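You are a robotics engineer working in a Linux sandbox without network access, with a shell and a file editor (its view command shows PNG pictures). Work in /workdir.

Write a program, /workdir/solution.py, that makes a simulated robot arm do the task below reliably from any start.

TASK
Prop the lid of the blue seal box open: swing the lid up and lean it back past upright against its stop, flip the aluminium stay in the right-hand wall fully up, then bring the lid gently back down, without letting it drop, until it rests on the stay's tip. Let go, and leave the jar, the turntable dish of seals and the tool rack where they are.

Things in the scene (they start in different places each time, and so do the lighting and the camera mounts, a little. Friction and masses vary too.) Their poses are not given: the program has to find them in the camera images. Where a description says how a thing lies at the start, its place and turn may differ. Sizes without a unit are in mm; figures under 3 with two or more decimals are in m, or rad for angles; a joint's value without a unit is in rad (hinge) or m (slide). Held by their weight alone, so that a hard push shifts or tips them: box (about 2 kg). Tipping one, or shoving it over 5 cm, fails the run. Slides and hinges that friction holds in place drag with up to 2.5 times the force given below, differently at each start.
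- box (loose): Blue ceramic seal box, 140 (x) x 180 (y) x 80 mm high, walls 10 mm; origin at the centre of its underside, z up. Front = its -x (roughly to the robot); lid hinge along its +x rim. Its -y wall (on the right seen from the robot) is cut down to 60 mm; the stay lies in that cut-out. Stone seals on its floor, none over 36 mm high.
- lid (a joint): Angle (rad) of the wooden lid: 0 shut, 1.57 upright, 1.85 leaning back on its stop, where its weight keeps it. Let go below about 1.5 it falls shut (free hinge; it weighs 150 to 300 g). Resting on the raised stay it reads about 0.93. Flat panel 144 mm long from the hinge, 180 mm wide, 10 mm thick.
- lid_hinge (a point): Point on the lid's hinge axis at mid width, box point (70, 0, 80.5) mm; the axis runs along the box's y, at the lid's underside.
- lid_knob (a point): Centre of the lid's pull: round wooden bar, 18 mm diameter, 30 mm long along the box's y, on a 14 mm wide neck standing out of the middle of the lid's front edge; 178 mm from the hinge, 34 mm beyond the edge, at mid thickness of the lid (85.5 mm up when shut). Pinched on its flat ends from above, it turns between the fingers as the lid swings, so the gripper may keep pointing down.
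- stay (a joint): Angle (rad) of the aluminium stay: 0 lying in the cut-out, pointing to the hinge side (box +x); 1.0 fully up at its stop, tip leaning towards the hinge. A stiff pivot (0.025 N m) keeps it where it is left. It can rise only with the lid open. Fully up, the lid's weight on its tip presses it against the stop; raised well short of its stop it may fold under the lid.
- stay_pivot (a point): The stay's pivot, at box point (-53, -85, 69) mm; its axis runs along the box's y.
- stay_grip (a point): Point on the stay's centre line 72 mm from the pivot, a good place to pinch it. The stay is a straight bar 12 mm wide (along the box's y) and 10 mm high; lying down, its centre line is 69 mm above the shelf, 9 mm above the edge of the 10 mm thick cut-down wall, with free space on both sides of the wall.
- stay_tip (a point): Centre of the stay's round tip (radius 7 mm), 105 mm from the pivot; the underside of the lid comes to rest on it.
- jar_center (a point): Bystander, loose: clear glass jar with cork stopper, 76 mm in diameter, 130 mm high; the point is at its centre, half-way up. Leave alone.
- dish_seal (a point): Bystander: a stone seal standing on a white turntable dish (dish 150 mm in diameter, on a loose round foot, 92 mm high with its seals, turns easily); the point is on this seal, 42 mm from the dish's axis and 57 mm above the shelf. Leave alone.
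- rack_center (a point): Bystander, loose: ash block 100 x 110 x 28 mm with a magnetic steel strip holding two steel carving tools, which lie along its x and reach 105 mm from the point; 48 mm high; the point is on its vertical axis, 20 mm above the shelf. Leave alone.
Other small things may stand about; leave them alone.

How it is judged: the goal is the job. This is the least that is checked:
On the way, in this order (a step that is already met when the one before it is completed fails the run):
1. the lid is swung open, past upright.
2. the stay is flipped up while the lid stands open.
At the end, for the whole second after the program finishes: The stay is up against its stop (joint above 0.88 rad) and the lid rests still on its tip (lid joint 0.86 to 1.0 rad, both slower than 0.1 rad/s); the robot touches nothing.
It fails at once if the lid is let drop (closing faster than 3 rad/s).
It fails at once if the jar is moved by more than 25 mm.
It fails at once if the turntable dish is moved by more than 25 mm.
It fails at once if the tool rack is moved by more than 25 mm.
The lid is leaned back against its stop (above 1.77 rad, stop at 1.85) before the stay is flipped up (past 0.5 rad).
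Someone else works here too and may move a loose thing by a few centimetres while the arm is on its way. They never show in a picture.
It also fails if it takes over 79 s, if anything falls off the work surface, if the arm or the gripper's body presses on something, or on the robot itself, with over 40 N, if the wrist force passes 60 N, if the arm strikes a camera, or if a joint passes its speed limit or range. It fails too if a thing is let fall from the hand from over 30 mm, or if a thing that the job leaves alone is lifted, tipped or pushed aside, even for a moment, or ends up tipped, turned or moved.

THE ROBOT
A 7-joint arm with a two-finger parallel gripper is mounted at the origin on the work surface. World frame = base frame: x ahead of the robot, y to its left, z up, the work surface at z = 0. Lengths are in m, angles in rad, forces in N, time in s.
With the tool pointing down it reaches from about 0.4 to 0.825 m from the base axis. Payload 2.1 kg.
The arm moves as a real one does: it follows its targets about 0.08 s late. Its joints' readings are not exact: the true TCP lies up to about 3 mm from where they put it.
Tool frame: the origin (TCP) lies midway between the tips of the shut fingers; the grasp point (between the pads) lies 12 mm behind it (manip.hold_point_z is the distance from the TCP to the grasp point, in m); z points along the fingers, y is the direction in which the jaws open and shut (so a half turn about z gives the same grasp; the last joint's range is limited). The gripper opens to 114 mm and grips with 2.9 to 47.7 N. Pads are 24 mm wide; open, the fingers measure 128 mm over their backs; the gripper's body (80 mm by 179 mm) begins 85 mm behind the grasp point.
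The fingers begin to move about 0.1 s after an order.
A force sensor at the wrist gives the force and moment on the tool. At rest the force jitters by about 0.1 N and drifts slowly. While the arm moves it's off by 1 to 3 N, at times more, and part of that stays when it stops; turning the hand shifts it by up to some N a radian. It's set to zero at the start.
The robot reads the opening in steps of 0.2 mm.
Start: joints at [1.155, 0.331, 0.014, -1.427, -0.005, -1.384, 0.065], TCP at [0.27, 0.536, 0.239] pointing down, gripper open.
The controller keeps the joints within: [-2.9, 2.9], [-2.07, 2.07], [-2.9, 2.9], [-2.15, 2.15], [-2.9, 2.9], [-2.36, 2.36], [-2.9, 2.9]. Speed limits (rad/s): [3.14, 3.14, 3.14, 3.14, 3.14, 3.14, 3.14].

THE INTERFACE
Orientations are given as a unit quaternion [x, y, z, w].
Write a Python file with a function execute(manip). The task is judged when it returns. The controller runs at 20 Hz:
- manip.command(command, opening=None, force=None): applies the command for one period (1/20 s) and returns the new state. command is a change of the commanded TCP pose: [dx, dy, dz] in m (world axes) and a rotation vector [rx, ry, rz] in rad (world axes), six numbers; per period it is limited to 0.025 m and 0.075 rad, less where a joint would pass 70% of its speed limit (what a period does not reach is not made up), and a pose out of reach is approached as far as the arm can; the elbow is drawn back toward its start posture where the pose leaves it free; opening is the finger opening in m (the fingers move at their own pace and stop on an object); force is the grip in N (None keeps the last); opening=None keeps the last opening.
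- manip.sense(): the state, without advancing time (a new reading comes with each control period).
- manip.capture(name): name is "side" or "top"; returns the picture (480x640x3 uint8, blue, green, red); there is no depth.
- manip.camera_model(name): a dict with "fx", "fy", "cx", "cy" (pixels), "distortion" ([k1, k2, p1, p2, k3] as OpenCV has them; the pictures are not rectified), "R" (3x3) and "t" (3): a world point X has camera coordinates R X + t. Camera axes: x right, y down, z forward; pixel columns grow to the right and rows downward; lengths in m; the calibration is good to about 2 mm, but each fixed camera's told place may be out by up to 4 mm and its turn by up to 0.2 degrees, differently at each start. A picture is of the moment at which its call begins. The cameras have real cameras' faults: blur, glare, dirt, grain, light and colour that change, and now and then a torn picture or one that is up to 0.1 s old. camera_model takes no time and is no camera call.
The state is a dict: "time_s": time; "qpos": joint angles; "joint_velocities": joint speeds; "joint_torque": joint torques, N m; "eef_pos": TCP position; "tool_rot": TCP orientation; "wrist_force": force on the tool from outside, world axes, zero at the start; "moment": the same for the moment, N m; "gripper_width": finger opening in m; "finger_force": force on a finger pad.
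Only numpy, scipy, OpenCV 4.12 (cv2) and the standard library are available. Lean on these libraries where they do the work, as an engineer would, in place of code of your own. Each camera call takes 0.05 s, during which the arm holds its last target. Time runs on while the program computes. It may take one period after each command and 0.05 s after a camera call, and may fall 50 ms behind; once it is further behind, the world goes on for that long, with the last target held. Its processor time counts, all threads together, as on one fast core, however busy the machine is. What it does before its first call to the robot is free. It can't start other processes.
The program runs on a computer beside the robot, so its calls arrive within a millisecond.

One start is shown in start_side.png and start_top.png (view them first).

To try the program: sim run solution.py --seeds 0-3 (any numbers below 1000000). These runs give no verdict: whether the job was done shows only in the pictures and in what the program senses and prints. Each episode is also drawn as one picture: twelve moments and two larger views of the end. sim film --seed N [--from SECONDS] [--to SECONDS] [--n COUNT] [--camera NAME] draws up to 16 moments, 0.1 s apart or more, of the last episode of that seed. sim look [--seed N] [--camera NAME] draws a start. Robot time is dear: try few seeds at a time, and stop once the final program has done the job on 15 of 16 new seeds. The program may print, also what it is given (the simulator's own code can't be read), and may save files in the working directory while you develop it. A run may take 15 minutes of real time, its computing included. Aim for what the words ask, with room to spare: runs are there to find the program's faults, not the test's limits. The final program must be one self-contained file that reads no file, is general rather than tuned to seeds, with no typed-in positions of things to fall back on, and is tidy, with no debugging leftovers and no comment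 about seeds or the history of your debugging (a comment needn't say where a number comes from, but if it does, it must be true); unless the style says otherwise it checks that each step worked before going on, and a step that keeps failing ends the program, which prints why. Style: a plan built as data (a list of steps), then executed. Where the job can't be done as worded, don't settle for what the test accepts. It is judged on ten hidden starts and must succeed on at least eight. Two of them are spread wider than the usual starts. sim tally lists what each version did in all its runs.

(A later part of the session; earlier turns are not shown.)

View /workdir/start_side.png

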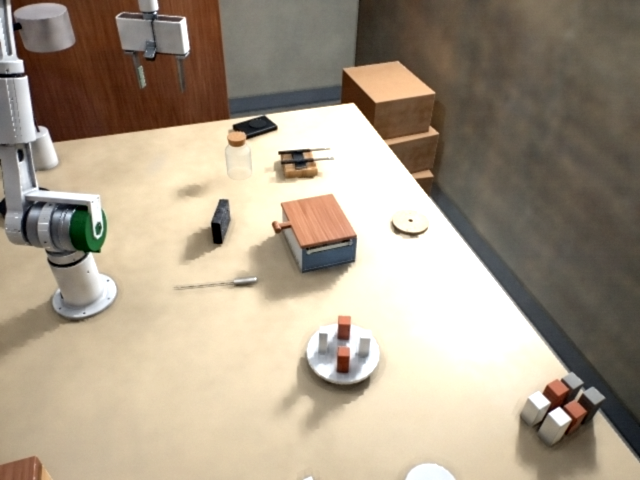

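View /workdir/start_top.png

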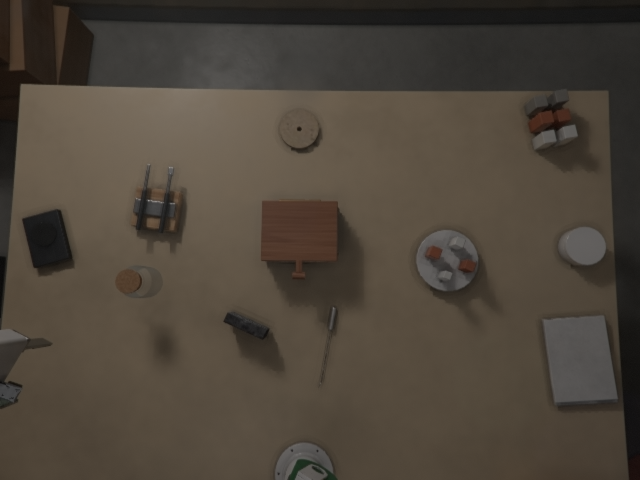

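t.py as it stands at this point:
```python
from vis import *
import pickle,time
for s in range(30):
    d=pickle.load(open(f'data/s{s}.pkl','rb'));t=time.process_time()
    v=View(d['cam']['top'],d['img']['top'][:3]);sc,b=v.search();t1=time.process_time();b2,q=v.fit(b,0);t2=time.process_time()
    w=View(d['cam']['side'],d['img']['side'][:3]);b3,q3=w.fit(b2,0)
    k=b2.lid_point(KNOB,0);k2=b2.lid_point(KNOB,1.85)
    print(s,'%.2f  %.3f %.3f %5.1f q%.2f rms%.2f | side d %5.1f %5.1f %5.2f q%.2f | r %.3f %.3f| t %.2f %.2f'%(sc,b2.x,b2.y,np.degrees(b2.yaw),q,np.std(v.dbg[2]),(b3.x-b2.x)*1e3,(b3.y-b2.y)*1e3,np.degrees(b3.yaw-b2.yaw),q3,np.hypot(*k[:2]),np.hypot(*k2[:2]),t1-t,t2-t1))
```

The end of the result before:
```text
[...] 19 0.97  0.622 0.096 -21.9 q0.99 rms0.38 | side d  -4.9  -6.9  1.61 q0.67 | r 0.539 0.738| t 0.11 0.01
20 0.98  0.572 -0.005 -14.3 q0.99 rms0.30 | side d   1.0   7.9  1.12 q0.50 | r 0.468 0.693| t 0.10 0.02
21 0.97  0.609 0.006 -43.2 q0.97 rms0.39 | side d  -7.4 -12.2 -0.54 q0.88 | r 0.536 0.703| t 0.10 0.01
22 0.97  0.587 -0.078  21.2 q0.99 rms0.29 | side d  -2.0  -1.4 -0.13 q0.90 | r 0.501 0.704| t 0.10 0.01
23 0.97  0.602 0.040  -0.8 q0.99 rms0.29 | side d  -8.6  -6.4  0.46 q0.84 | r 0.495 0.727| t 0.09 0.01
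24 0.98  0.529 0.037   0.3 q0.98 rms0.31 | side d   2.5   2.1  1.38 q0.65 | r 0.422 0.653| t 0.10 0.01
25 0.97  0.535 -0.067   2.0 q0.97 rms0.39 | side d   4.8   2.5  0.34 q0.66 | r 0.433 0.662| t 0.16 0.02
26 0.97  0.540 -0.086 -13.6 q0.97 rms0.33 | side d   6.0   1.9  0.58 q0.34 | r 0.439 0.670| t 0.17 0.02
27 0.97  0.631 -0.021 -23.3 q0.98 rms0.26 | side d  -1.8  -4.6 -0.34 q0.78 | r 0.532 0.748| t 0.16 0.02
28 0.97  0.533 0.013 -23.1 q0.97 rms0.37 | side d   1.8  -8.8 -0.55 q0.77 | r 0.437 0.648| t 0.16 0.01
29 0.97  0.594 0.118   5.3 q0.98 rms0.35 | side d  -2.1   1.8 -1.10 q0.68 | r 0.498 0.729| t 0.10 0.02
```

```bash
cd /workdir; mkdir -p logs; cat > wrap.py <<'E'

import pickle as _p, time as _t
_execute = execute
class _Proxy:
    def __init__(s,m): s.m=m; s.log=[]; s.pics=[]; s.hold_point_z=m.hold_point_z
    def command(s,c,opening=None,force=None):
        st=s.m.command(c,opening=opening,force=force); s.log.append(dict(st,cmd=np.array(c),op=opening,f=force)); return st
    def sense(s): return s.m.sense()
    def capture(s,n):
        im=s.m.capture(n); s.pics.append((s.m.sense()['time_s'],n,im)); return im
    def camera_model(s,n): return s.m.camera_model(n)
def execute(manip):
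    p=_Proxy(manip)
    try: _execute(p)
    finally:
        for n in ('top','side'): p.capture(n)
        _p.dump(dict(log=p.log,pics=p.pics,cam={n:manip.camera_model(n) for n in('top','side')}),open('/workdir/logs/r%d.pkl'%_t.time_ns(),'wb'))
E
cat > exp1.py <<'E'
DOWN=Rotation.from_rotvec([np.pi,0,0])
def execute(m):
    def look(n='top'): return View(m.camera_model(n),[m.capture(n) for _ in range(3)])
    v=look(); box,q=v.fit(v.search()[1],0); print(box,q)
    s=m.sense(); C=[s['eef_pos'].copy(),Rotation.from_quat(s['tool_rot'])]
    def go(p,R,**k):
        s=m.command(np.r_[p-C[0],(R*C[1].inv()).as_rotvec()],**k); C[:]=[p,R]; return s
    def wait(n,**k):
        for _ in range(n): s=go(*C,**k)
        return s
    def rep(n):
        s=wait(8); print('%-10s t%.1f'%(n,s['time_s']),'err',np.round((s['eef_pos']-C[0])*1e3,1),'F',np.round(about_z(-box.yaw).apply(s['wrist_force']),2),'w',round(s['gripper_width']*1e3,1),round(s['finger_force'],1),np.round(s['qpos'],2))
    def move(p,R,T,**k):
        p0,R0=C; rv=(R*R0.inv()).as_rotvec(); n=int(T*20)
        for i in range(1,n+1):
            u=i/n;u=u*u*(3-2*u); go(p0+u*(p-p0),Rotation.from_rotvec(u*rv)*R0,**k)
    R=about_z(box.yaw)*DOWN; up=np.array([0,0,1.]); h=m.hold_point_z
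    k=box.lid_point(KNOB,0)-h*up
    move(k+0.14*up,R,3,opening=.06); rep('high'); v=look();look('side'); print(v.fit(box,0))
    move(k+0.04*up,R,1); rep('hover'); v=look();look('side'); box,q=v.fit(box,0); print(box,q)
    k=box.lid_point(KNOB,0)-h*up
    move(k,R,1); rep('at')
    wait(15,opening=0,force=3); rep('closed')
    ey=about_z(box.yaw).apply([0,1,0]); ex=about_z(box.yaw).apply([1,0,0])
    p=C[0].copy()
    for d in (.002,-.002,0): move(p+d*ey,R,.5); rep('y%g'%d)
    wait(5,opening=0.06); rep('opened')
    move(k+0.14*up,R,1); rep('high')
E
cat vis.py exp1.py wrap.py > run.py; sim run run.py --seeds 0,24 || sim run run.py --seeds 0
```

```text
seed 0: ran (14.47 s, 0.22 s of it while the program computed)
  peaks (forces smoothed over 0.04 s; joint_speed as a share of its limit): {'wrist_N': 2.34, 'joint_speed': 0.16}
  printed:
    Box(x=np.float64(0.5933737911985866), y=np.float64(-0.07004028593845668), yaw=np.float64(-0.03516142582884609)) 0.9791666666666666
    high       t3.7 err [ 3.4 -2.1  3.2] F [ 0.33 -0.59 -0.15] w 59.9 0.0 [ 0.27  0.19 -0.37 -1.68  0.07 -1.28 -0.08]
    (Box(x=np.float64(0.5929131281956094), y=np.float64(-0.06956481928077837), yaw=np.float64(-0.035793887196969146)), np.float64(0.4635416666666667))
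    hover      t5.5 err [ 1.6 -2.4  1.6] F [ 0.33 -0.5   0.05] w 59.9 0.0 [ 0.16  0.25 -0.25 -1.84  0.06 -1.06 -0.08]
    Box(x=np.float64(0.5928517177301603), y=np.float64(-0.06963399553421076), yaw=np.float64(-0.03464362969318623)) 0.5052083333333334
    at         t7.2 err [ 1.6 -2.4  1.8] F [ 0.47 -0.13  0.39] w 59.9 0.0 [ 0.1   0.29 -0.19 -1.89  0.06 -0.97 -0.08]
    closed     t8.3 err [ 1.7 -2.2  2.7] F [ 0.69 -0.17 -1.01] w 30.0 3.0 [ 0.08  0.28 -0.16 -1.9   0.05 -0.97 -0.07]
    y0.002     t9.2 err [ 1.6 -4.1  2.9] F [ 0.41 -2.68 -0.98] w 30.2 3.0 [ 0.07  0.28 -0.14 -1.9   0.04 -0.97 -0.06]
    y-0.002    t10.1 err [1.8 0.2 2.8] F [ 0.72  1.13 -0.82] w 30.0 3.0 [ 0.05  0.27 -0.13 -1.9   0.04 -0.97 -0.06]
    y0         t11.0 err [ 1.7 -2.5  2.8] F [ 0.69  1.08 -0.88] w 30.0 3.0 [ 0.04  0.27 -0.12 -1.91  0.03 -0.97 -0.06]
    opened     t11.7 err [ 2.1 -3.1  2.8] F [ 0.5  -0.71  0.18] w 59.9 0.0 [ 0.04  0.27 -0.11 -1.91  0.03 -0.96 -0.05]
    high       t13.1 err [ 1.6 -2.4  2.5] F [ 0.84 -0.34 -0.01] w 59.9 0.0 [ 0.03  0.13 -0.1  -1.73  0.01 -1.28 -0.04]
seed 24: ran (14.32 s, 0.07 s of it while the program computed)
  peaks (forces smoothed over 0.04 s; joint_speed as a share of its limit): {'wrist_N': 3.29, 'joint_speed': 0.16}
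  printed:
    Box(x=np.float64(0.5285212978817228), y=np.float64(0.037231483759580526), yaw=np.float64(0.004383783974463926)) 0.9842931937172775
    high       t3.6 err [3.5 0.4 3.5] F [-0.05 -0.07 -0.34] w 59.9 0.0 [ 0.53  0.03 -0.35 -1.84  0.   -1.27  0.17]
    (Box(x=np.float64(0.5281348673081288), y=np.float64(0.03718544334868569), yaw=np.float64(0.0011930918026027894)), np.float64(0.8638743455497382))
    hover      t5.3 err [ 2.  -2.4  2.9] F [0.   0.45 0.04] w 59.9 0.0 [ 0.46  0.12 -0.3  -1.99  0.04 -1.03  0.14]
    Box(x=np.float64(0.5285722077192626), y=np.float64(0.03725597364022681), yaw=np.float64(0.004626570632702154)) 0.9267015706806283
    at         t7.0 err [ 1.9 -2.4  2.8] F [0.06 0.31 0.09] w 59.9 0.0 [ 0.45  0.18 -0.3  -2.04  0.06 -0.93  0.12]
    closed     t8.2 err [ 1.9 -3.6  2.8] F [-0.02 -1.06 -0.45] w 30.2 3.0 [ 0.45  0.18 -0.3  -2.04  0.06 -0.93  0.12]
    y0.002     t9.1 err [ 1.7 -4.2  2.8] F [ 0.43 -1.96 -0.56] w 30.2 3.0 [ 0.45  0.18 -0.3  -2.04  0.06 -0.93  0.12]
    y-0.002    t10.0 err [1.5 0.4 2.6] F [ 0.08 -0.2   3.01] w 30.2 3.0 [ 0.45  0.18 -0.3  -2.04  0.06 -0.94  0.11]
    y0         t10.9 err [ 1.5 -1.8  2.7] F [-0.2   2.09  0.92] w 30.2 3.0 [ 0.45  0.18 -0.3  -2.04  0.06 -0.94  0.12]
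    opened     t11.5 err [ 3.6 -4.3  2.8] F [-0.01  0.15  0.28] w 59.9 0.0 [ 0.45  0.18 -0.3  -2.04  0.05 -0.93  0.12]
    high       t12.9 err [ 2.4 -2.4  3.1] F [-0.08  0.48 -0.04] w 59.9 0.0 [ 0.43  0.01 -0.25 -1.85 -0.   -1.27  0.17]
seed 0 drawn, picture: /workdir/pics/film_32_0.png
seed 24 drawn, picture: /workdir/pics/film_32_24.png
2 run
```

```bash
cd /workdir; cat > k.py <<'E'
import pickle,glob,numpy as np,cv2
from scipy.optimize import least_squares
from scipy.spatial.transform import Rotation as Ro
fs=sorted(glob.glob('logs/r*'))
L=[pickle.load(open(f,'rb')) for f in fs]
ims=[]
for d in L:
    P=d['pics']; ims.append(np.hstack([P[i][2] for i in (3,9,12)]))
cv2.imwrite('pics/z.png',np.vstack(ims))
S=[s for d in L for s in d['log'][::3]]
Q=np.array([s['qpos'] for s in S]);X=np.array([s['eef_pos'] for s in S]);RR=Ro.from_quat([s['tool_rot'] for s in S])
def chain(Q,sg):
    R=Ro.identity(len(Q));out=[]
    for i,ax in enumerate('zyzyzyz'):
        R=R*Ro.from_euler(ax,sg[i]*Q[:,i]);out.append(R)
    return out
import itertools
best=min(itertools.product([1,-1],repeat=7),key=lambda sg:(lambda E:(E*E[0].inv()).magnitude().max())(chain(Q,sg)[-1].inv()*RR))
ch=chain(Q,best);print(best,(ch[-1].inv()*RR).as_rotvec()[::40])
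A=np.stack([np.tile([0,0,1.],(len(Q),1))]+[ch[i].apply([0,0,1]) for i in(1,3,5)]+[ch[i].apply([1,0,0]) for i in (2,3)],-1).reshape(-1,6)
p,*_=np.linalg.lstsq(A,X.ravel(),rcond=None);print(p,np.abs(A@p-X.ravel()).max())
np.set_printoptions(precision=2,suppress=True,linewidth=160)
d=L[1];c=d['log'][0]['eef_pos']*0
c=np.cumsum([s['cmd'][:3] for s in d['log']],0)+d['log'][0]['eef_pos']
for s,cc in list(zip(d['log'],c))[::2]: print('%.2f'%s['time_s'],(s['eef_pos']-cc)*1e3,s['wrist_force'],'%.1f %.1f'%(s['gripper_width']*1e3,s['finger_force']))
E
python3 k.py
```

View /workdir/pics/z.png

```text
(1, 1, 1, -1, 1, -1, 1) [[-3.26987672e-16 -1.20576704e-16  3.14159265e+00]
 [ 3.63773785e-16 -6.67599830e-17  3.14159265e+00]
 [ 4.11118875e-16 -4.22359076e-17  3.14159265e+00]
 [ 7.71486538e-17  2.72489726e-18  3.14159265e+00]
 [ 6.02883520e-17  2.17991781e-17  3.14159265e+00]]
[ 6.11579881  0.48998691  0.45188416  6.24056609 -0.01445246  0.01853081] 0.07084544403519794
0.37 [-0.18  0.5   0.02] [-0.09 -0.06  0.01] 113.6 0.0
0.47 [-1.34  4.13  0.51] [-0.08  0.13 -0.15] 110.7 0.0
0.57 [-3.51  7.47  1.94] [-0.63  1.81 -1.49] 99.0 0.0
0.67 [-2.74  8.05  2.55] [-0.18  0.96  0.65] 85.7 0.0
0.77 [-2.62  8.91  2.98] [-2.27 -0.27  1.79] 72.2 0.0
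0.87 [-2.71 10.01  3.29] [-0.5  -0.56 -0.86] 62.0 0.0
0.97 [-2.99 11.26  3.5 ] [-1.72 -0.81 -1.33] 60.3 0.0
1.07 [-3.38 12.66  3.66] [-0.39  2.46 -0.05] 60.1 0.0
1.17 [-3.8  14.03  3.84] [ 0.86 -0.19 -1.09] 59.9 0.0
1.27 [-4.15 15.18  4.  ] [-0.8   0.5  -0.11] 59.9 0.0
1.37 [-4.49 16.13  4.1 ] [-0.01  2.92 -1.32] 59.9 0.0
1.47 [-4.78 16.94  4.18] [ 0.48 -0.13 -0.7 ] 59.9 0.0
1.57 [-5.21 17.66  4.08] [-0.95  0.25  0.17] 59.9 0.0
1.67 [-5.34 18.    3.97] [ 1.47 -1.4   0.37] 59.9 0.0
1.77 [-5.44 18.22  3.96] [-0.46  2.96 -1.25] 59.9 0.0
1.87 [-5.49 18.28  3.97] [ 1.43 -0.68  0.2 ] 59.9 0.0
1.97 [-5.47 18.15  3.97] [ 2.06 -1.79 -0.48] 59.9 0.0
2.07 [-5.39 17.81  3.98] [ 0.85 -1.15 -0.56] 59.9 0.0
2.17 [-5.21 17.04  4.6 ] [-0.65 -0.16 -0.76] 59.9 0.0
2.27 [-6.3  15.6   3.89] [0.53 0.99 1.27] 59.9 0.0
2.37 [-7.36 14.1   2.95] [-0.5  -0.11 -0.62] 59.9 0.0
2.47 [-6.95 12.61  2.89] [0.33 0.29 0.19] 59.9 0.0
2.57 [-6.68 11.21  2.85] [ 0.44 -0.89  0.8 ] 59.9 0.0
2.67 [-6.33  9.95  2.82] [ 0.62 -0.4  -0.49] 59.9 0.0
2.77 [-5.9   8.4   2.79] [ 2.19  1.58 -1.74] 59.9 0.0
2.87 [-5.41  6.66  2.72] [ 0.86 -1.54  0.38] 59.9 0.0
2.97 [-4.72  4.67  2.7 ] [1.34 0.06 0.85] 59.9 0.0
3.07 [-4.17  1.21  2.74] [0.52 0.03 0.28] 59.9 0.0
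3.17 [-3.   -1.19  2.82] [ 0.07 -0.96 -0.7 ] 59.9 0.0
3.27 [-1.07 -2.49  2.89] [ 0.91 -0.82  0.48] 59.9 0.0
3.37 [ 0.52 -3.26  2.74] [ 0.39 -1.03 -0.11] 59.9 0.0
3.47 [ 1.43 -2.73  2.24] [ 0.28 -0.36 -0.03] 59.9 0.0
3.57 [ 2.32 -2.17  1.95] [ 0.48 -0.82 -0.17] 59.9 0.0
3.67 [ 3.07 -2.04  2.68] [ 0.3  -0.55 -0.35] 59.9 0.0
4.12 [ 2.07 -2.35  3.63] [ 0.68 -0.66  0.09] 59.9 0.0
4.22 [ 1.89 -2.38  6.88] [ 0.77 -1.15  0.78] 59.9 0.0
4.32 [ 1.89 -2.31 10.64] [ 0.63 -0.48  0.35] 59.9 0.0
4.42 [ 1.9  -2.56 13.02] [-0.81 -0.1   0.41] 59.9 0.0
4.52 [ 1.82 -2.64 13.74] [ 0.89 -0.34 -0.68] 59.9 0.0
4.62 [ 1.73 -2.6  13.85] [ 0.76 -0.97  0.02] 59.9 0.0
4.72 [ 1.64 -2.55 13.27] [ 0.07 -1.33  0.12] 59.9 0.0
4.82 [ 1.54 -2.58 11.89] [ 0.66 -0.86 -0.65] 59.9 0.0
4.92 [ 1.56 -2.47  9.58] [ 0.97 -0.61  0.1 ] 59.9 0.0
5.02 [ 1.53 -2.45  6.41] [ 1.13 -1.14 -0.59] 59.9 0.0
5.12 [ 1.58 -2.21  3.22] [-0.01 -0.49 -0.52] 59.9 0.0
5.22 [ 1.84 -2.3   2.46] [ 0.71 -0.93  0.16] 59.9 0.0
5.32 [ 1.72 -2.39  1.78] [ 0.66 -0.59 -0.37] 59.9 0.0
5.42 [ 1.57 -2.37  1.45] [ 0.47 -0.32 -0.2 ] 59.9 0.0
5.82 [ 1.8  -2.43  2.9 ] [ 0.61 -0.51  0.03] 59.9 0.0
5.92 [ 1.95 -2.41  4.31] [ 0.87 -0.77  0.39] 59.9 0.0
6.02 [ 2.06 -2.36  6.19] [ 0.55 -0.26  0.27] 59.9 0.0
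6.12 [ 2.32 -2.41  7.86] [ 0.3  -0.2   0.21] 59.9 0.0
6.22 [ 2.19 -2.38  8.03] [ 0.33 -1.94  0.56] 59.9 0.0
6.32 [ 2.04 -2.49  7.68] [-0.45 -1.19  0.79] 59.9 0.0
6.42 [ 1.9  -2.6   7.09] [-0.53 -0.25 -0.59] 59.9 0.0
6.52 [ 1.81 -2.64  6.31] [-0.62 -1.3  -0.55] 59.9 0.0
6.62 [ 1.76 -2.56  5.33] [ 0.36 -0.33 -0.11] 59.9 0.0
6.72 [ 1.71 -2.47  4.08] [ 1.04 -0.77  0.33] 59.9 0.0
6.82 [ 1.72 -2.26  2.87] [ 0.49 -0.57 -0.26] 59.9 0.0
6.92 [ 1.78 -2.24  2.51] [ 0.15 -0.37  0.17] 59.9 0.0
7.02 [ 1.72 -2.3   2.25] [ 0.35 -0.45  0.02] 59.9 0.0
7.12 [ 1.61 -2.36  1.94] [ 0.32 -0.27  0.12] 59.9 0.0
7.22 [ 1.49 -2.4   1.66] [ 0.38 -0.2  -0.06] 59.9 0.0
7.32 [ 1.48 -2.4   1.6 ] [ 0.64 -0.32 -0.07] 57.0 0.0
7.42 [ 1.59 -2.42  1.93] [ 0.32 -0.37 -0.01] 45.3 0.0
7.52 [ 1.68 -2.41  2.27] [ 0.7  -0.47 -0.09] 32.0 0.0
7.62 [ 1.69 -2.15  2.32] [ 0.81 -0.57 -1.03] 30.0 3.0
7.72 [ 1.71 -2.18  2.44] [ 0.89 -0.25 -1.05] 30.0 3.0
7.82 [ 1.69 -2.16  2.52] [ 0.85 -0.08 -1.08] 30.0 3.0
7.92 [ 1.71 -2.17  2.62] [ 0.73  0.01 -0.95] 30.0 3.0
8.02 [ 1.72 -2.15  2.66] [ 0.7  -0.33 -1.02] 30.0 3.0
8.12 [ 1.7  -2.15  2.68] [ 0.65 -0.18 -1.01] 30.0 3.0
8.22 [ 1.72 -2.16  2.71] [ 0.63 -0.22 -0.99] 30.0 3.0
8.32 [ 1.7  -2.15  2.73] [ 0.69 -0.19 -1.01] 30.0 3.0
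8.42 [ 1.71 -2.37  2.75] [ 0.68 -0.24 -1.  ] 30.0 3.0
8.52 [ 1.69 -2.84  2.75] [ 0.58 -0.49 -1.08] 30.0 3.0
8.62 [ 1.66 -3.43  2.77] [ 0.67 -0.6  -1.06] 30.0 3.0
8.72 [ 1.66 -3.92  2.81] [ 0.68 -1.33 -0.89] 30.0 3.0
8.82 [ 1.64 -4.08  2.84] [ 0.53 -1.89 -1.26] 30.0 3.0
8.92 [ 1.65 -4.06  2.85] [ 0.48 -2.07 -0.98] 30.0 3.0
9.02 [ 1.64 -4.08  2.89] [ 0.43 -2.14 -0.91] 30.2 3.0
9.12 [ 1.66 -4.09  2.9 ] [ 0.32 -2.3  -1.  ] 30.2 3.0
9.22 [ 1.63 -4.05  2.91] [ 0.31 -2.69 -0.98] 30.2 3.0
9.32 [ 1.67 -3.45  2.93] [ 0.43 -2.57 -1.01] 30.2 3.0
9.42 [ 1.71 -2.29  2.84] [ 0.42 -2.12 -0.82] 30.0 3.0
9.52 [ 1.76 -1.15  2.74] [ 0.3  -1.63 -1.04] 30.0 3.0
9.62 [ 1.79 -0.13  2.58] [ 0.77 -1.7  -0.74] 30.0 3.0
9.72 [1.79 0.26 2.48] [ 0.3  -0.62 -0.92] 30.0 3.0
9.82 [1.78 0.23 2.46] [ 0.53 -0.64 -1.  ] 30.0 3.0
9.92 [1.8  0.22 2.65] [ 0.43 -0.06 -0.87] 30.0 3.0
10.02 [1.82 0.22 2.77] [ 0.3   0.39 -0.85] 30.0 3.0
10.12 [1.83 0.16 2.77] [ 0.76  1.11 -0.82] 30.0 3.0
10.22 [ 1.8  -0.52  2.7 ] [ 0.47  1.34 -0.83] 30.0 3.0
10.32 [ 1.76 -1.19  2.7 ] [ 0.66  1.2  -0.86] 30.0 3.0
10.42 [ 1.76 -1.79  2.72] [ 0.65  1.42 -0.75] 30.0 3.0
10.52 [ 1.75 -2.28  2.74] [ 0.68  1.24 -0.9 ] 30.0 3.0
10.62 [ 1.74 -2.49  2.77] [ 0.7   1.07 -0.86] 30.0 3.0
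10.72 [ 1.73 -2.5   2.76] [ 0.69  1.12 -0.81] 30.0 3.0
10.82 [ 1.71 -2.48  2.76] [ 0.65  1.14 -0.9 ] 30.0 3.0
10.92 [ 1.72 -2.49  2.75] [ 0.73  1.11 -0.87] 30.0 3.0
11.02 [ 1.72 -2.5   2.76] [ 0.73  1.06 -0.88] 30.0 3.0
11.12 [ 1.72 -2.48  2.76] [ 0.53  0.96 -0.91] 30.0 3.0
11.22 [ 2.25 -4.55  3.07] [-0.1  -0.03 -0.82] 38.3 0.0
11.32 [ 2.88 -5.89  3.12] [ 0.11 -1.38 -0.16] 51.2 0.0
11.42 [ 2.62 -4.82  3.05] [ 0.45 -0.99 -0.64] 58.9 0.0
11.52 [ 2.35 -3.98  2.95] [ 0.44 -0.59 -0.42] 59.9 0.0
11.62 [ 2.16 -3.39  2.86] [ 0.34 -0.63  0.03] 59.9 0.0
11.72 [ 1.99 -2.84  1.86] [ 0.62 -0.82 -0.02] 59.9 0.0
11.82 [ 0.01 -2.16 -3.82] [ 0.03 -1.16 -0.27] 59.9 0.0
11.92 [-2.58 -2.04 -8.52] [ 1.67 -0.91  0.37] 59.9 0.0
12.02 [ -0.86  -2.36 -10.8 ] [ 0.31 -1.64 -1.4 ] 59.9 0.0
12.12 [  0.48  -2.54 -12.25] [ 0.79 -1.21  0.27] 59.9 0.0
12.22 [  0.66  -2.39 -12.72] [ 0.85 -1.7   0.86] 59.9 0.0
12.32 [  0.86  -2.04 -12.  ] [ 0.97 -0.02 -0.46] 59.9 0.0
12.42 [  1.    -1.95 -10.06] [-1.01  1.54  0.38] 59.9 0.0
12.52 [ 1.13 -1.92 -6.96] [0.05 1.25 0.07] 59.9 0.0
12.62 [ 1.26 -1.98 -2.61] [-0.04  0.09  1.2 ] 59.9 0.0
12.72 [ 1.55 -2.11  1.92] [ 0.26 -0.83  0.17] 59.9 0.0
12.82 [ 1.35 -2.13  2.4 ] [ 0.47 -0.42 -0.23] 59.9 0.0
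12.92 [ 1.34 -2.25  2.39] [ 0.61 -0.5  -0.12] 59.9 0.0
13.02 [ 1.55 -2.34  2.5 ] [ 0.89 -0.69 -0.08] 59.9 0.0
```

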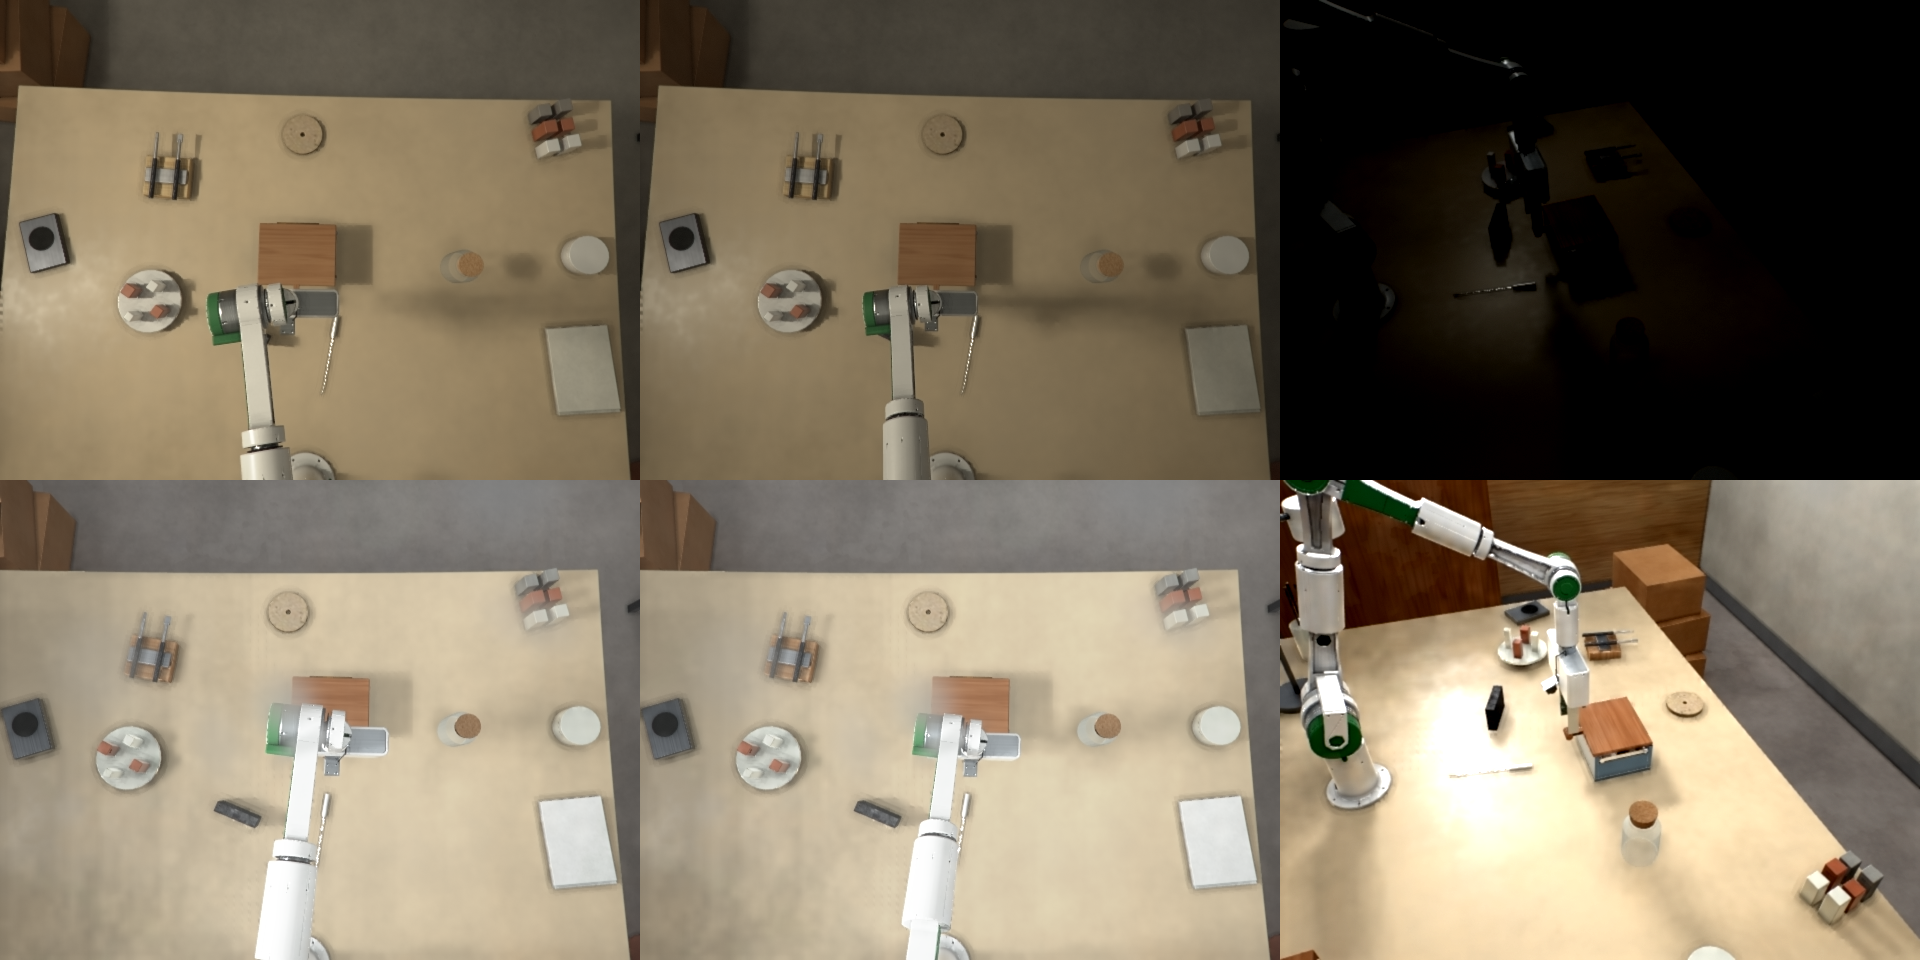

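```bash
cd /workdir; cat > solution.py <<'E'
"""Prop the lid of the seal box open on its stay.

The top camera finds the box by the outline of its reddish lid; touching the lid and pinching its knob
take out the camera's and the arm's errors. Lid and stay are then swung along their arcs until the
wrist feels their stops. The job is the list PLAN, which execute() works through.
"""
from dataclasses import dataclass, field
from typing import Callable, Optional

import cv2
import numpy as np
from scipy.optimize import least_squares
from scipy.spatial.transform import Rotation

PERIOD = 0.05
UP = np.array([0.0, 0.0, 1.0])
POINTING_DOWN = Rotation.from_rotvec([np.pi, 0.0, 0.0])


class StepFailed(Exception):
    """A step did not have the effect it should have had."""


def about_y(angle):
    return Rotation.from_rotvec([0.0, angle, 0.0])


def about_z(angle):
    return Rotation.from_rotvec([0.0, 0.0, angle])


# ---------------------------------------------------------------- the box

@dataclass(frozen=True)
class Lever:
    """A part that turns about the box's y and is pinched along that axis."""
    name: str
    pivot: tuple    # in the box's frame
    grip: tuple     # from the pivot to where it is pinched, at angle 0
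    sense: float    # +1 if its angle grows about the box's +y, else -1
    width: float    # between the pads
    opening: float  # of the fingers on the way to it and from it
    force: float    # of the grip while it is swung

    def turned(self, points, angle):
        """Points given from the pivot at angle 0, in the box's frame."""
        return about_y(self.sense * angle).apply(points) + self.pivot

    def tangent(self, angle):
        """The direction, in the box's frame, in which the grip moves as the angle grows."""
        return self.sense * np.cross([0.0, 1.0, 0.0], self.turned(self.grip, angle) - self.pivot) / self.radius

    @property
    def radius(self):
        return np.linalg.norm(self.grip)


LID = Lever("knob", (0.070, 0.0, 0.0805), (-0.178, 0.0, 0.005), +1, width=0.030, opening=0.064, force=12.0)
STAY = Lever("stay", (-0.053, -0.085, 0.069), (0.072, 0.0, 0.0), -1, width=0.012, opening=0.038, force=5.0)
LID_SHUT, LID_PROPPED, LID_BACK = 0.0, 0.93, 1.85
STAY_DOWN, STAY_UP = 0.0, 1.0
LID_LENGTH = 0.144
PANEL = np.array([[x, y, z] for x in (-LID_LENGTH, 0.0) for y in (-0.090, 0.090) for z in (0.0, 0.010)])
KNOB = np.array([[0.009 * np.cos(a), y, 0.009 * np.sin(a)]
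                 for a in np.arange(8) * np.pi / 4 for y in (-0.015, 0.015)]) + LID.grip
NECK = np.array([[x, y, 0.005] for x in (LID.grip[0], -LID_LENGTH) for y in (-0.007, 0.007)])


@dataclass(frozen=True)
class Box:
    """The box's place and turn on the work surface."""
    x: float
    y: float
    yaw: float

    def direction(self, local):
        return about_z(self.yaw).apply(local)

    def on(self, lever, points, angle):
        """Points of a lever that stands at the given angle, in the world."""
        return self.direction(lever.turned(points, angle)) + [self.x, self.y, 0.0]

    def grip(self, lever, angle):
        return self.on(lever, lever.grip, angle)

    def shifted(self, by):
        return Box(self.x + by[0], self.y + by[1], self.yaw)


# ---------------------------------------------------------------- seeing

class View:
    """The top camera's picture as redness, log(red / green), which shade and exposure hardly change."""

    def __init__(self, manip):
        model = manip.camera_model("top")
        self.rotation, self.translation = np.asarray(model["R"], float), np.asarray(model["t"], float)
        self.matrix = np.array([[model["fx"], 0.0, model["cx"]], [0.0, model["fy"], model["cy"]], [0.0, 0.0, 1.0]])
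        self.distortion = np.asarray(model["distortion"], float)
        # The median outvotes a torn or stale picture.
        picture = np.median([manip.capture("top") for _ in range(5)], axis=0).astype(np.float32)
        picture = cv2.GaussianBlur(picture, (0, 0), 0.7) + 3.0
        self.redness = np.log(picture[..., 2] / picture[..., 1])

    def project(self, points):
        rvec = cv2.Rodrigues(self.rotation)[0]
        return cv2.projectPoints(points, rvec, self.translation, self.matrix, self.distortion)[0][:, 0]

    def aim(self):
        """The point of the work surface on the camera's axis."""
        eye, axis = -self.rotation.T @ self.translation, self.rotation[2]
        return eye - axis * eye[2] / axis[2]

    def search(self, near, yaws, lid, span):
        """The box whose lid silhouette matches best, up to span pixels from the box near."""
        half = 60
        padded = cv2.copyMakeBorder(self.redness, *[half + span] * 4, cv2.BORDER_REPLICATE)
        best = (-np.inf,)
        for yaw in yaws:
            box = Box(near.x, near.y, yaw)
            centre = self.project(box.on(LID, PANEL, lid)).mean(axis=0)
            column, row = np.clip(np.round(centre), 0, self.redness.shape[::-1]).astype(int)
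            template = np.zeros((2 * half + 1, 2 * half + 1), np.uint8)
            for solid in (PANEL, NECK, KNOB):
                corners = self.project(box.on(LID, solid, lid)) - centre + half
                cv2.fillConvexPoly(template, cv2.convexHull(np.round(corners).astype(np.int32)), 1)
            size = 2 * (half + span) + 1
            scores = cv2.matchTemplate(padded[row:row + size, column:column + size],
                                       template.astype(np.float32), cv2.TM_CCOEFF_NORMED)
            _, score, _, place = cv2.minMaxLoc(scores)
            if score > best[0]:
                best = (score, box, np.add(place, [column - span, row - span]))
        _, box, pixel = best
        shift = least_squares(lambda by: self.project(box.shifted(by).on(LID, PANEL, lid)).mean(axis=0) - pixel,
                              [0.0, 0.0]).x
        return box.shifted(shift)

    def outline(self, box, lid):
        """Points of the lid that lie on its silhouette, and the outward normals there in the picture."""
        points, normals = [], []
        for solid in (PANEL, KNOB):
            pixels = self.project(box.on(LID, solid, lid))
            hull = cv2.convexHull(pixels.astype(np.float32), returnPoints=False)[:, 0]
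            for i, j in zip(hull, np.roll(hull, -1)):
                along = pixels[j] - pixels[i]
                length = np.linalg.norm(along)
                for share in np.arange(2.0, length - 1.9, 1.5) / length:
                    points.append(solid[i] + share * (solid[j] - solid[i]))
                    normals.append([along[1] / length, -along[0] / length])
        return np.array(points), np.array(normals)

    def edges(self, pixels, normals, reach):
        """Where redness falls most steeply within reach along each normal, and whether that is a clear edge."""
        steps = np.arange(-reach - 1, reach + 1.01, 0.25)
        lines = (pixels[:, None] + steps[:, None] * normals[:, None]).astype(np.float32)
        profile = cv2.remap(self.redness, lines, None, cv2.INTER_LINEAR, borderMode=cv2.BORDER_REPLICATE)
        fall, steps = profile[:, :-8] - profile[:, 8:], steps[4:-4]
        strength = fall.max(axis=1)
        near_peak = np.abs(steps - steps[fall.argmax(axis=1)][:, None]) <= 1.5
        weight = np.clip(fall - 0.6 * strength[:, None], 0.0, None) * near_peak + 1e-9
        offset = weight @ steps / weight.sum(axis=1)
        return pixels + offset[:, None] * normals, strength > max(0.02, 0.25 * np.percentile(strength, 80))

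    def fit(self, scene, guess):
        """Fit the lid's outline to the edges; scene maps the unknowns to (box, lid angle).

        Returns the unknowns and the share of the outline that lies on an edge.
        """
        def pixels(unknowns, points):
            box, lid = scene(unknowns)
            return self.project(box.on(LID, points, lid))

        for reach in (5, 3, 2):
            points, normals = self.outline(*scene(guess))
            edges, clear = self.edges(pixels(guess, points), normals, reach)
            result = least_squares(lambda u: ((pixels(u, points) - edges) * normals).sum(axis=1) * clear,
                                   guess, loss="cauchy", f_scale=reach / 5, x_scale="jac", max_nfev=15)
            guess = result.x
        return guess, np.mean(clear & (np.abs(result.fun) < 1.0))


# ---------------------------------------------------------------- moving

class Arm:
    """Keeps the commanded pose of the grasp point and moves it."""

    def __init__(self, manip):
        self.manip = manip
        self.behind_tip = np.array([0.0, 0.0, -manip.hold_point_z])
        for _ in range(10):
            self.state = manip.command(np.zeros(6))
        self.point, self.turn = self.measured_point(), Rotation.from_quat(self.state["tool_rot"])

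    def measured_point(self):
        return self.state["eef_pos"] + Rotation.from_quat(self.state["tool_rot"]).apply(self.behind_tip)

    def force(self):
        return np.asarray(self.state["wrist_force"])

    def step(self, point, turn, **fingers):
        shift = (point - turn.apply(self.behind_tip)) - (self.point - self.turn.apply(self.behind_tip))
        self.state = self.manip.command(np.r_[shift, (turn * self.turn.inv()).as_rotvec()], **fingers)
        self.point, self.turn = point, turn

    def hold(self, seconds, **fingers):
        """Stand still; returns the mean force over the last three periods."""
        forces = []
        for _ in range(round(seconds / PERIOD)):
            self.step(self.point, self.turn, **fingers)
            forces.append(self.force())
        return np.mean(forces[-3:], axis=0)

    def resync(self):
        """In free air, let the arm settle, and take where it stands as what was commanded."""
        self.hold(0.4)
        if np.linalg.norm(self.measured_point() - self.point) > 0.004:
            self.hold(0.4)
            self.point, self.turn = self.measured_point(), Rotation.from_quat(self.state["tool_rot"])

    def follow(self, path, seconds, limit=None, **fingers):
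        """Run along path(0..1) -> (point, turn), easing in and out; fails if the force changes by over limit."""
        free, count, strikes = self.force(), max(4, int(np.ceil(seconds / PERIOD))), 0
        for i in range(1, count + 1):
            self.step(*path((1 - np.cos(np.pi * i / count)) / 2), **fingers)
            strikes = strikes + 1 if limit and np.linalg.norm(self.force() - free) > limit else 0
            if strikes == 2:
                self.step(self.measured_point(), self.turn)
                raise StepFailed(f"the hand met a force of over {limit:.0f} N")

    def move(self, point, turn=None, speed=0.2, **options):
        """Go in a straight line at the given mean speed."""
        start, start_turn = self.point, self.turn
        swing = np.zeros(3) if turn is None else (turn * start_turn.inv()).as_rotvec()
        length = np.linalg.norm(point - start)
        seconds = max(length / speed, np.linalg.norm(swing) / 0.6, 2.8 * np.sqrt(length))
        self.follow(lambda s: (start + s * (point - start), Rotation.from_rotvec(s * swing) * start_turn),
                    seconds, **options)

    def feel(self, path, length, direction, speed, threshold):
        """Creep along path(0..1) until something pushes back against direction; returns whether it did."""
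        free, count = self.hold(0.3), int(np.ceil(length / speed / PERIOD))
        for i in range(1, count + 1):
            self.step(*path(i / count))
            if (free - self.force()) @ direction > threshold and (free - self.hold(0.15)) @ direction > threshold:
                return True
        return (free - self.hold(0.3)) @ direction > threshold


# ---------------------------------------------------------------- the steps

PAD_HALF_WIDTH = 0.012
EASY_REACH = (0.42, 0.74)   # outside this the hand tilts, to keep the wrist in it
HAND_LENGTH = 0.38          # roughly, from the wrist to the grasp point
TRAVEL_HEIGHT = 0.23        # of the grasp point: over the jar and the raised stay
CLEARANCE = 0.045           # of the grasp point over the knob when the hand passes it


class Job:
    """What is known about the box, and the actions the plan is made of."""

    def __init__(self, manip):
        self.manip, self.arm = manip, Arm(manip)
        self.box = None             # as the arm finds it
        self.seen = None            # as the camera saw it
        self.held = None            # the lever between the fingers
        self.angle = 0.0            # of that lever
        self.offset = np.zeros(3)   # of the grasp point from that lever's grip

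    def hand_turn(self, point):
        reach = np.hypot(point[0], point[1])
        tilt = np.clip((reach - np.clip(reach, *EASY_REACH)) / HAND_LENGTH, -0.2, 0.3)
        return about_z(self.box.yaw) * about_y(-tilt) * POINTING_DOWN

    def arc(self, start, end):
        def path(share):
            self.angle = start + share * (end - start)
            point = self.box.grip(self.held, self.angle) + self.offset
            return point, self.hand_turn(point)
        return path

    def measured_angle(self):
        lag = (self.arm.measured_point() - self.arm.point) @ self.box.direction(self.held.tangent(self.angle))
        return self.angle + lag / self.held.radius

    def rise(self, height):
        if self.arm.point[2] < height - 0.001:
            self.arm.move(np.r_[self.arm.point[:2], height])

    def stand_back(self):
        """Take the hand to the robot's side of the box, out of the camera's way."""
        knob = self.box.grip(LID, LID_SHUT)[:2]
        place = knob * max(0.38 / np.linalg.norm(knob), 0.82)
        self.rise(TRAVEL_HEIGHT)
        self.arm.move(np.r_[place, TRAVEL_HEIGHT], about_z(self.box.yaw) * POINTING_DOWN, speed=0.22)
        self.arm.resync()

    def find_box(self):
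        """Search the whole picture for the shut box, its front towards the robot."""
        view = View(self.manip)
        guess = view.search(Box(*view.aim()[:2], 0.0), np.radians(np.arange(-100, 101, 6)), LID_SHUT, span=200)
        self.box = self.seen = self.fit_box(view, guess, LID_SHUT)

    def fit_box(self, view, guess, lid):
        pose, share = view.fit(lambda u: (Box(*u), lid), [guess.x, guess.y, guess.yaw])
        print(f"   DBG fit {np.round(pose, 4)} share {share:.2f}")
        if share < 0.5:
            raise StepFailed(f"no lid at {lid:.2f} rad in the picture (best match {share:.0%})")
        return Box(*pose)

    def look(self, lid):
        """Check that the lid stands at the given angle, and follow the box if it has been moved."""
        self.stand_back()
        view = View(self.manip)
        guess = view.search(self.seen, self.seen.yaw + np.radians(np.arange(-28, 29, 4)), lid, span=40)
        seen = self.fit_box(view, guess, lid)
        moved = np.array([seen.x - self.seen.x, seen.y - self.seen.y])
        if np.linalg.norm(moved) > 0.004 or abs(seen.yaw - self.seen.yaw) > 0.025:
            print(f"the box has moved by {1000 * np.linalg.norm(moved):.0f} mm")
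            self.box, self.seen = Box(self.box.x + moved[0], self.box.y + moved[1], seen.yaw), seen

    def straddle(self, lever, angle, above=0.0):
        """Lower the open fingers to either side of a lever."""
        point = self.box.grip(lever, angle) + above * UP
        over = np.r_[point[:2], max(point[2] + CLEARANCE, 0.16)]
        self.arm.move(over, self.hand_turn(point), opening=lever.opening)
        self.arm.hold(0.15)
        self.arm.move(point, speed=0.06, limit=6.0)
        self.arm.hold(0.2)
        miss = np.linalg.norm(self.arm.measured_point() - point)
        if miss > 0.005:
            raise StepFailed(f"the hand stopped {1000 * miss:.0f} mm short of the {lever.name}")

    def touch_lid_edge(self):
        """From astride the knob, touch the lid's front edge to learn where the box is along its x."""
        ahead, knob = self.box.direction([1.0, 0.0, 0.0]), self.arm.point
        gap, doubt = -LID.grip[0] - LID_LENGTH - PAD_HALF_WIDTH, 0.012
        start = knob + (gap - doubt) * ahead
        self.arm.move(start)
        if not self.arm.feel(lambda s: (start + 2 * doubt * s * ahead, self.arm.turn), 2 * doubt, ahead, 0.012, 1.5):
            raise StepFailed("the lid's edge is not where the camera saw it")
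        error = (self.arm.measured_point() - knob) @ ahead - gap
        print(f"   DBG x error {1000*error:.1f}")
        self.box = self.box.shifted(error * ahead)
        self.arm.move(knob + error * ahead)

    def pinch(self, lever, angle):
        """Close lightly, giving way sideways until the lever is centred, then grip."""
        arm, across = self.arm, self.box.direction([0.0, 1.0, 0.0])
        free, start, steady = arm.hold(0.25), arm.point, 0
        for _ in range(60):
            push = (arm.force() - free) @ across
            arm.step(arm.point + np.clip(0.0003 * push, -0.001, 0.001) * across, arm.turn, opening=0.0, force=4.0)
            closed = arm.state["gripper_width"] < lever.width + 0.001
            steady = steady + 1 if closed and abs(push) < 0.8 else 0
            if steady == 4:
                break
        arm.hold(0.2, force=lever.force)
        width = arm.state["gripper_width"]
        error = (arm.measured_point() - start) @ across
        print(f"   DBG width {1000*width:.1f} y error {1000*error:.1f} steady {steady}")
        if abs(width - lever.width) > 0.0015:
            raise StepFailed(f"the fingers closed to {1000 * width:.1f} mm, which is not the {lever.name}")
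        self.box = self.box.shifted(error * across)
        self.held, self.angle = lever, angle
        self.offset = start + error * across - self.box.grip(lever, angle)

    def swing(self, angle, rate):
        """Swing the held lever to an angle at a mean rate, and check that it is still held."""
        self.arm.follow(self.arc(self.angle, angle), abs(angle - self.angle) / rate, limit=12.0)
        if abs(self.arm.state["gripper_width"] - self.held.width) > 0.002:
            raise StepFailed(f"the {self.held.name} slipped from the fingers")

    def seat(self, angle, tolerance, threshold):
        """Creep on until the held lever meets its support, expected at the angle, then ease off."""
        sign = np.sign(angle - self.angle)
        end = angle + sign * (tolerance + 0.004 / self.held.radius)
        direction = sign * self.box.direction(self.held.tangent(angle))
        met = self.arm.feel(self.arc(self.angle, end), abs(end - self.angle) * self.held.radius,
                            direction, 0.010, threshold)
        reached = self.measured_angle()
        print(f"   DBG seat met {met} at {reached:.3f} cmd {self.angle:.3f}")
        self.arm.follow(self.arc(self.angle, reached), 0.2)
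        if not met or abs(reached - angle) > tolerance:
            raise StepFailed(f"{'a' if met else 'no'} stop was felt at {reached:.2f} rad; it should be at {angle:.2f}")

    def release(self):
        """Open the fingers and lift them clear."""
        lever, self.held = self.held, None
        self.arm.hold(0.5, opening=lever.opening)
        if self.arm.state["gripper_width"] < lever.opening - 0.008:
            raise StepFailed("the fingers did not open")
        self.rise(max(self.arm.point[2] + CLEARANCE, TRAVEL_HEIGHT))

    def check_propped(self):
        """Measure the lid's angle in the picture."""
        self.stand_back()
        (lid,), share = View(self.manip).fit(lambda u: (self.seen, u[0]), [LID_PROPPED])
        print(f"   DBG lid {lid:.3f} share {share:.2f}")
        if share < 0.4 or abs(lid - LID_PROPPED) > 0.06:
            raise StepFailed("the lid is not seen resting on the stay")


# ---------------------------------------------------------------- the plan

@dataclass(frozen=True)
class Step:
    name: str
    action: Callable
    arguments: dict = field(default_factory=dict)


PLAN = [
    Step("find the box", Job.find_box),
    Step("look at the shut box", Job.look, dict(lid=LID_SHUT)),
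    Step("straddle the knob", Job.straddle, dict(lever=LID, angle=LID_SHUT)),
    Step("touch the lid's edge", Job.touch_lid_edge),
    Step("pinch the knob", Job.pinch, dict(lever=LID, angle=LID_SHUT)),
    Step("swing the lid up", Job.swing, dict(angle=LID_BACK - 0.07, rate=0.42)),
    Step("lean the lid on its stop", Job.seat, dict(angle=LID_BACK, tolerance=0.05, threshold=1.3)),
    Step("let go of the open lid", Job.release),
    Step("look at the open box", Job.look, dict(lid=LID_BACK)),
    Step("straddle the stay", Job.straddle, dict(lever=STAY, angle=STAY_DOWN, above=0.003)),
    Step("pinch the stay", Job.pinch, dict(lever=STAY, angle=STAY_DOWN)),
    Step("flip the stay up", Job.swing, dict(angle=STAY_UP - 0.13, rate=0.5)),
    Step("press the stay to its stop", Job.seat, dict(angle=STAY_UP, tolerance=0.10, threshold=1.8)),
    Step("let go of the stay", Job.release),
    Step("look again", Job.look, dict(lid=LID_BACK)),
    Step("straddle the raised knob", Job.straddle, dict(lever=LID, angle=LID_BACK)),
    Step("pinch the raised knob", Job.pinch, dict(lever=LID, angle=LID_BACK)),
    Step("bring the lid down", Job.swing, dict(angle=LID_PROPPED + 0.09, rate=0.35)),
    Step("rest the lid on the stay", Job.seat, dict(angle=LID_PROPPED, tolerance=0.06, threshold=1.8)),
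    Step("let go of the propped lid", Job.release),
    Step("check the result", Job.check_propped),
]


def execute(manip):
    job = Job(manip)
    for step in PLAN:
        print(f"{manip.sense()['time_s']:5.1f} s  {step.name}")
        try:
            step.action(job, **step.arguments)
        except StepFailed as reason:
            print("FAILED", reason)
            return
E
python3 - <<'E'
s=open('/workdir/solution.py').read()
s=s.replace('''        over = np.r_[point[:2], max(point[2] + CLEARANCE, 0.16)]
''','''        over = np.r_[point[:2], max(point[2] + CLEARANCE, 0.16)]
        self.rise(over[2])
''').replace('''        self.rise(TRAVEL_HEIGHT)
        self.arm.move(np.r_[place, TRAVEL_HEIGHT]''','''        self.rise(TRAVEL_HEIGHT)
        self.arm.move(np.r_[place, self.arm.point[2]]''')
open('/workdir/solution.py','w').write(s)
E
cat > go.sh <<'E'
cat solution.py wrap.py > run.py; sim run run.py --seeds $1
E
cat > t2.py <<'E'
from solution import *
import pickle,time
class M:
    def __init__(s,d): s.d=d;s.i=0
    def camera_model(s,n): return s.d['cam'][n]
    def capture(s,n): s.i+=1; return s.d['img'][n][s.i%4]
for s in range(30):
    j=Job.__new__(Job); j.manip=M(pickle.load(open(f'data/s{s}.pkl','rb')));t=time.process_time(); j.find_box()
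print(time.process_time()-t)
E
python3 t2.py; rm logs/*; bash go.sh 0
```

```text
   DBG fit [ 0.5934 -0.07   -0.0348] share 0.97
   DBG fit [0.5452 0.2155 0.9255] share 0.96
   DBG fit [ 0.63   -0.0343  0.0937] share 0.98
   DBG fit [0.5478 0.0561 0.0636] share 0.89
   DBG fit [ 0.5151  0.1491 -0.3472] share 0.97
   DBG fit [ 0.6157 -0.0859 -0.4839] share 0.98
   DBG fit [ 0.6179 -0.0286 -0.3844] share 0.98
   DBG fit [ 0.5597  0.0095 -0.7195] share 0.96
   DBG fit [0.52   0.1217 0.2504] share 0.97
   DBG fit [0.5921 0.0569 0.0712] share 0.92
   DBG fit [ 0.5822 -0.103  -0.5273] share 0.98
   DBG fit [ 0.6287  0.0655 -0.542 ] share 0.97
   DBG fit [ 0.5446 -0.0072 -0.4987] share 0.99
   DBG fit [ 0.636   0.19   -0.4016] share 0.89
   DBG fit [ 0.6092 -0.1432 -0.1674] share 0.98
   DBG fit [ 0.6261  0.1326 -0.3826] share 0.97
   DBG fit [0.5315 0.0277 0.025 ] share 0.95
   DBG fit [ 0.5833 -0.069   0.2139] share 0.95
   DBG fit [ 0.5787  0.1095 -0.6143] share 0.96
   DBG fit [ 0.6218  0.0958 -0.382 ] share 0.99
   DBG fit [ 0.572  -0.0053 -0.2491] share 0.99
   DBG fit [ 0.6087  0.0062 -0.7547] share 0.97
   DBG fit [ 0.5874 -0.0781  0.3708] share 0.99
   DBG fit [ 0.6017  0.0397 -0.0131] share 0.99
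   DBG fit [0.5285 0.0373 0.0047] share 0.98
   DBG fit [ 0.5354 -0.0671  0.0349] share 0.97
   DBG fit [ 0.5395 -0.0856 -0.2377] share 0.97
   DBG fit [ 0.6307 -0.0209 -0.4056] share 0.98
   DBG fit [ 0.5331  0.0126 -0.4026] share 0.97
   DBG fit [0.5938 0.1184 0.0928] share 0.98
0.3813800159999996
seed 0: ran (31.28 s, 0.43 s of it while the program computed)
  peaks (forces smoothed over 0.04 s; joint_speed as a share of its limit): {'wrist_N': 9.93, 'joint_speed': 0.27}
  printed:
      0.5 s  find the box
       DBG fit [ 0.5934 -0.07   -0.0351] share 0.98
      1.0 s  look at the shut box
       DBG fit [ 0.5934 -0.07   -0.0356] share 0.98
      4.9 s  straddle the knob
      7.5 s  touch the lid's edge
       DBG x error -2.1
      9.9 s  pinch the knob
       DBG width 30.0 y error -1.6 steady 4
     11.1 s  swing the lid up
     15.4 s  lean the lid on its stop
       DBG seat met True at 1.862 cmd 1.872
     17.7 s  let go of the open lid
     18.8 s  look at the open box
       DBG fit [ 0.5903 -0.0683 -0.0392] share 0.83
     21.1 s  straddle the stay
     24.4 s  pinch the stay
       DBG width 12.1 y error 0.1 steady 4
     25.4 s  flip the stay up
     27.1 s  press the stay to its stop
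       DBG seat met True at 1.164 cmd 1.149
    FAILED a stop was felt at 1.16 rad; it should be at 1.00
seed 0 drawn, picture: /workdir/pics/film_33_0.png
1 run
```

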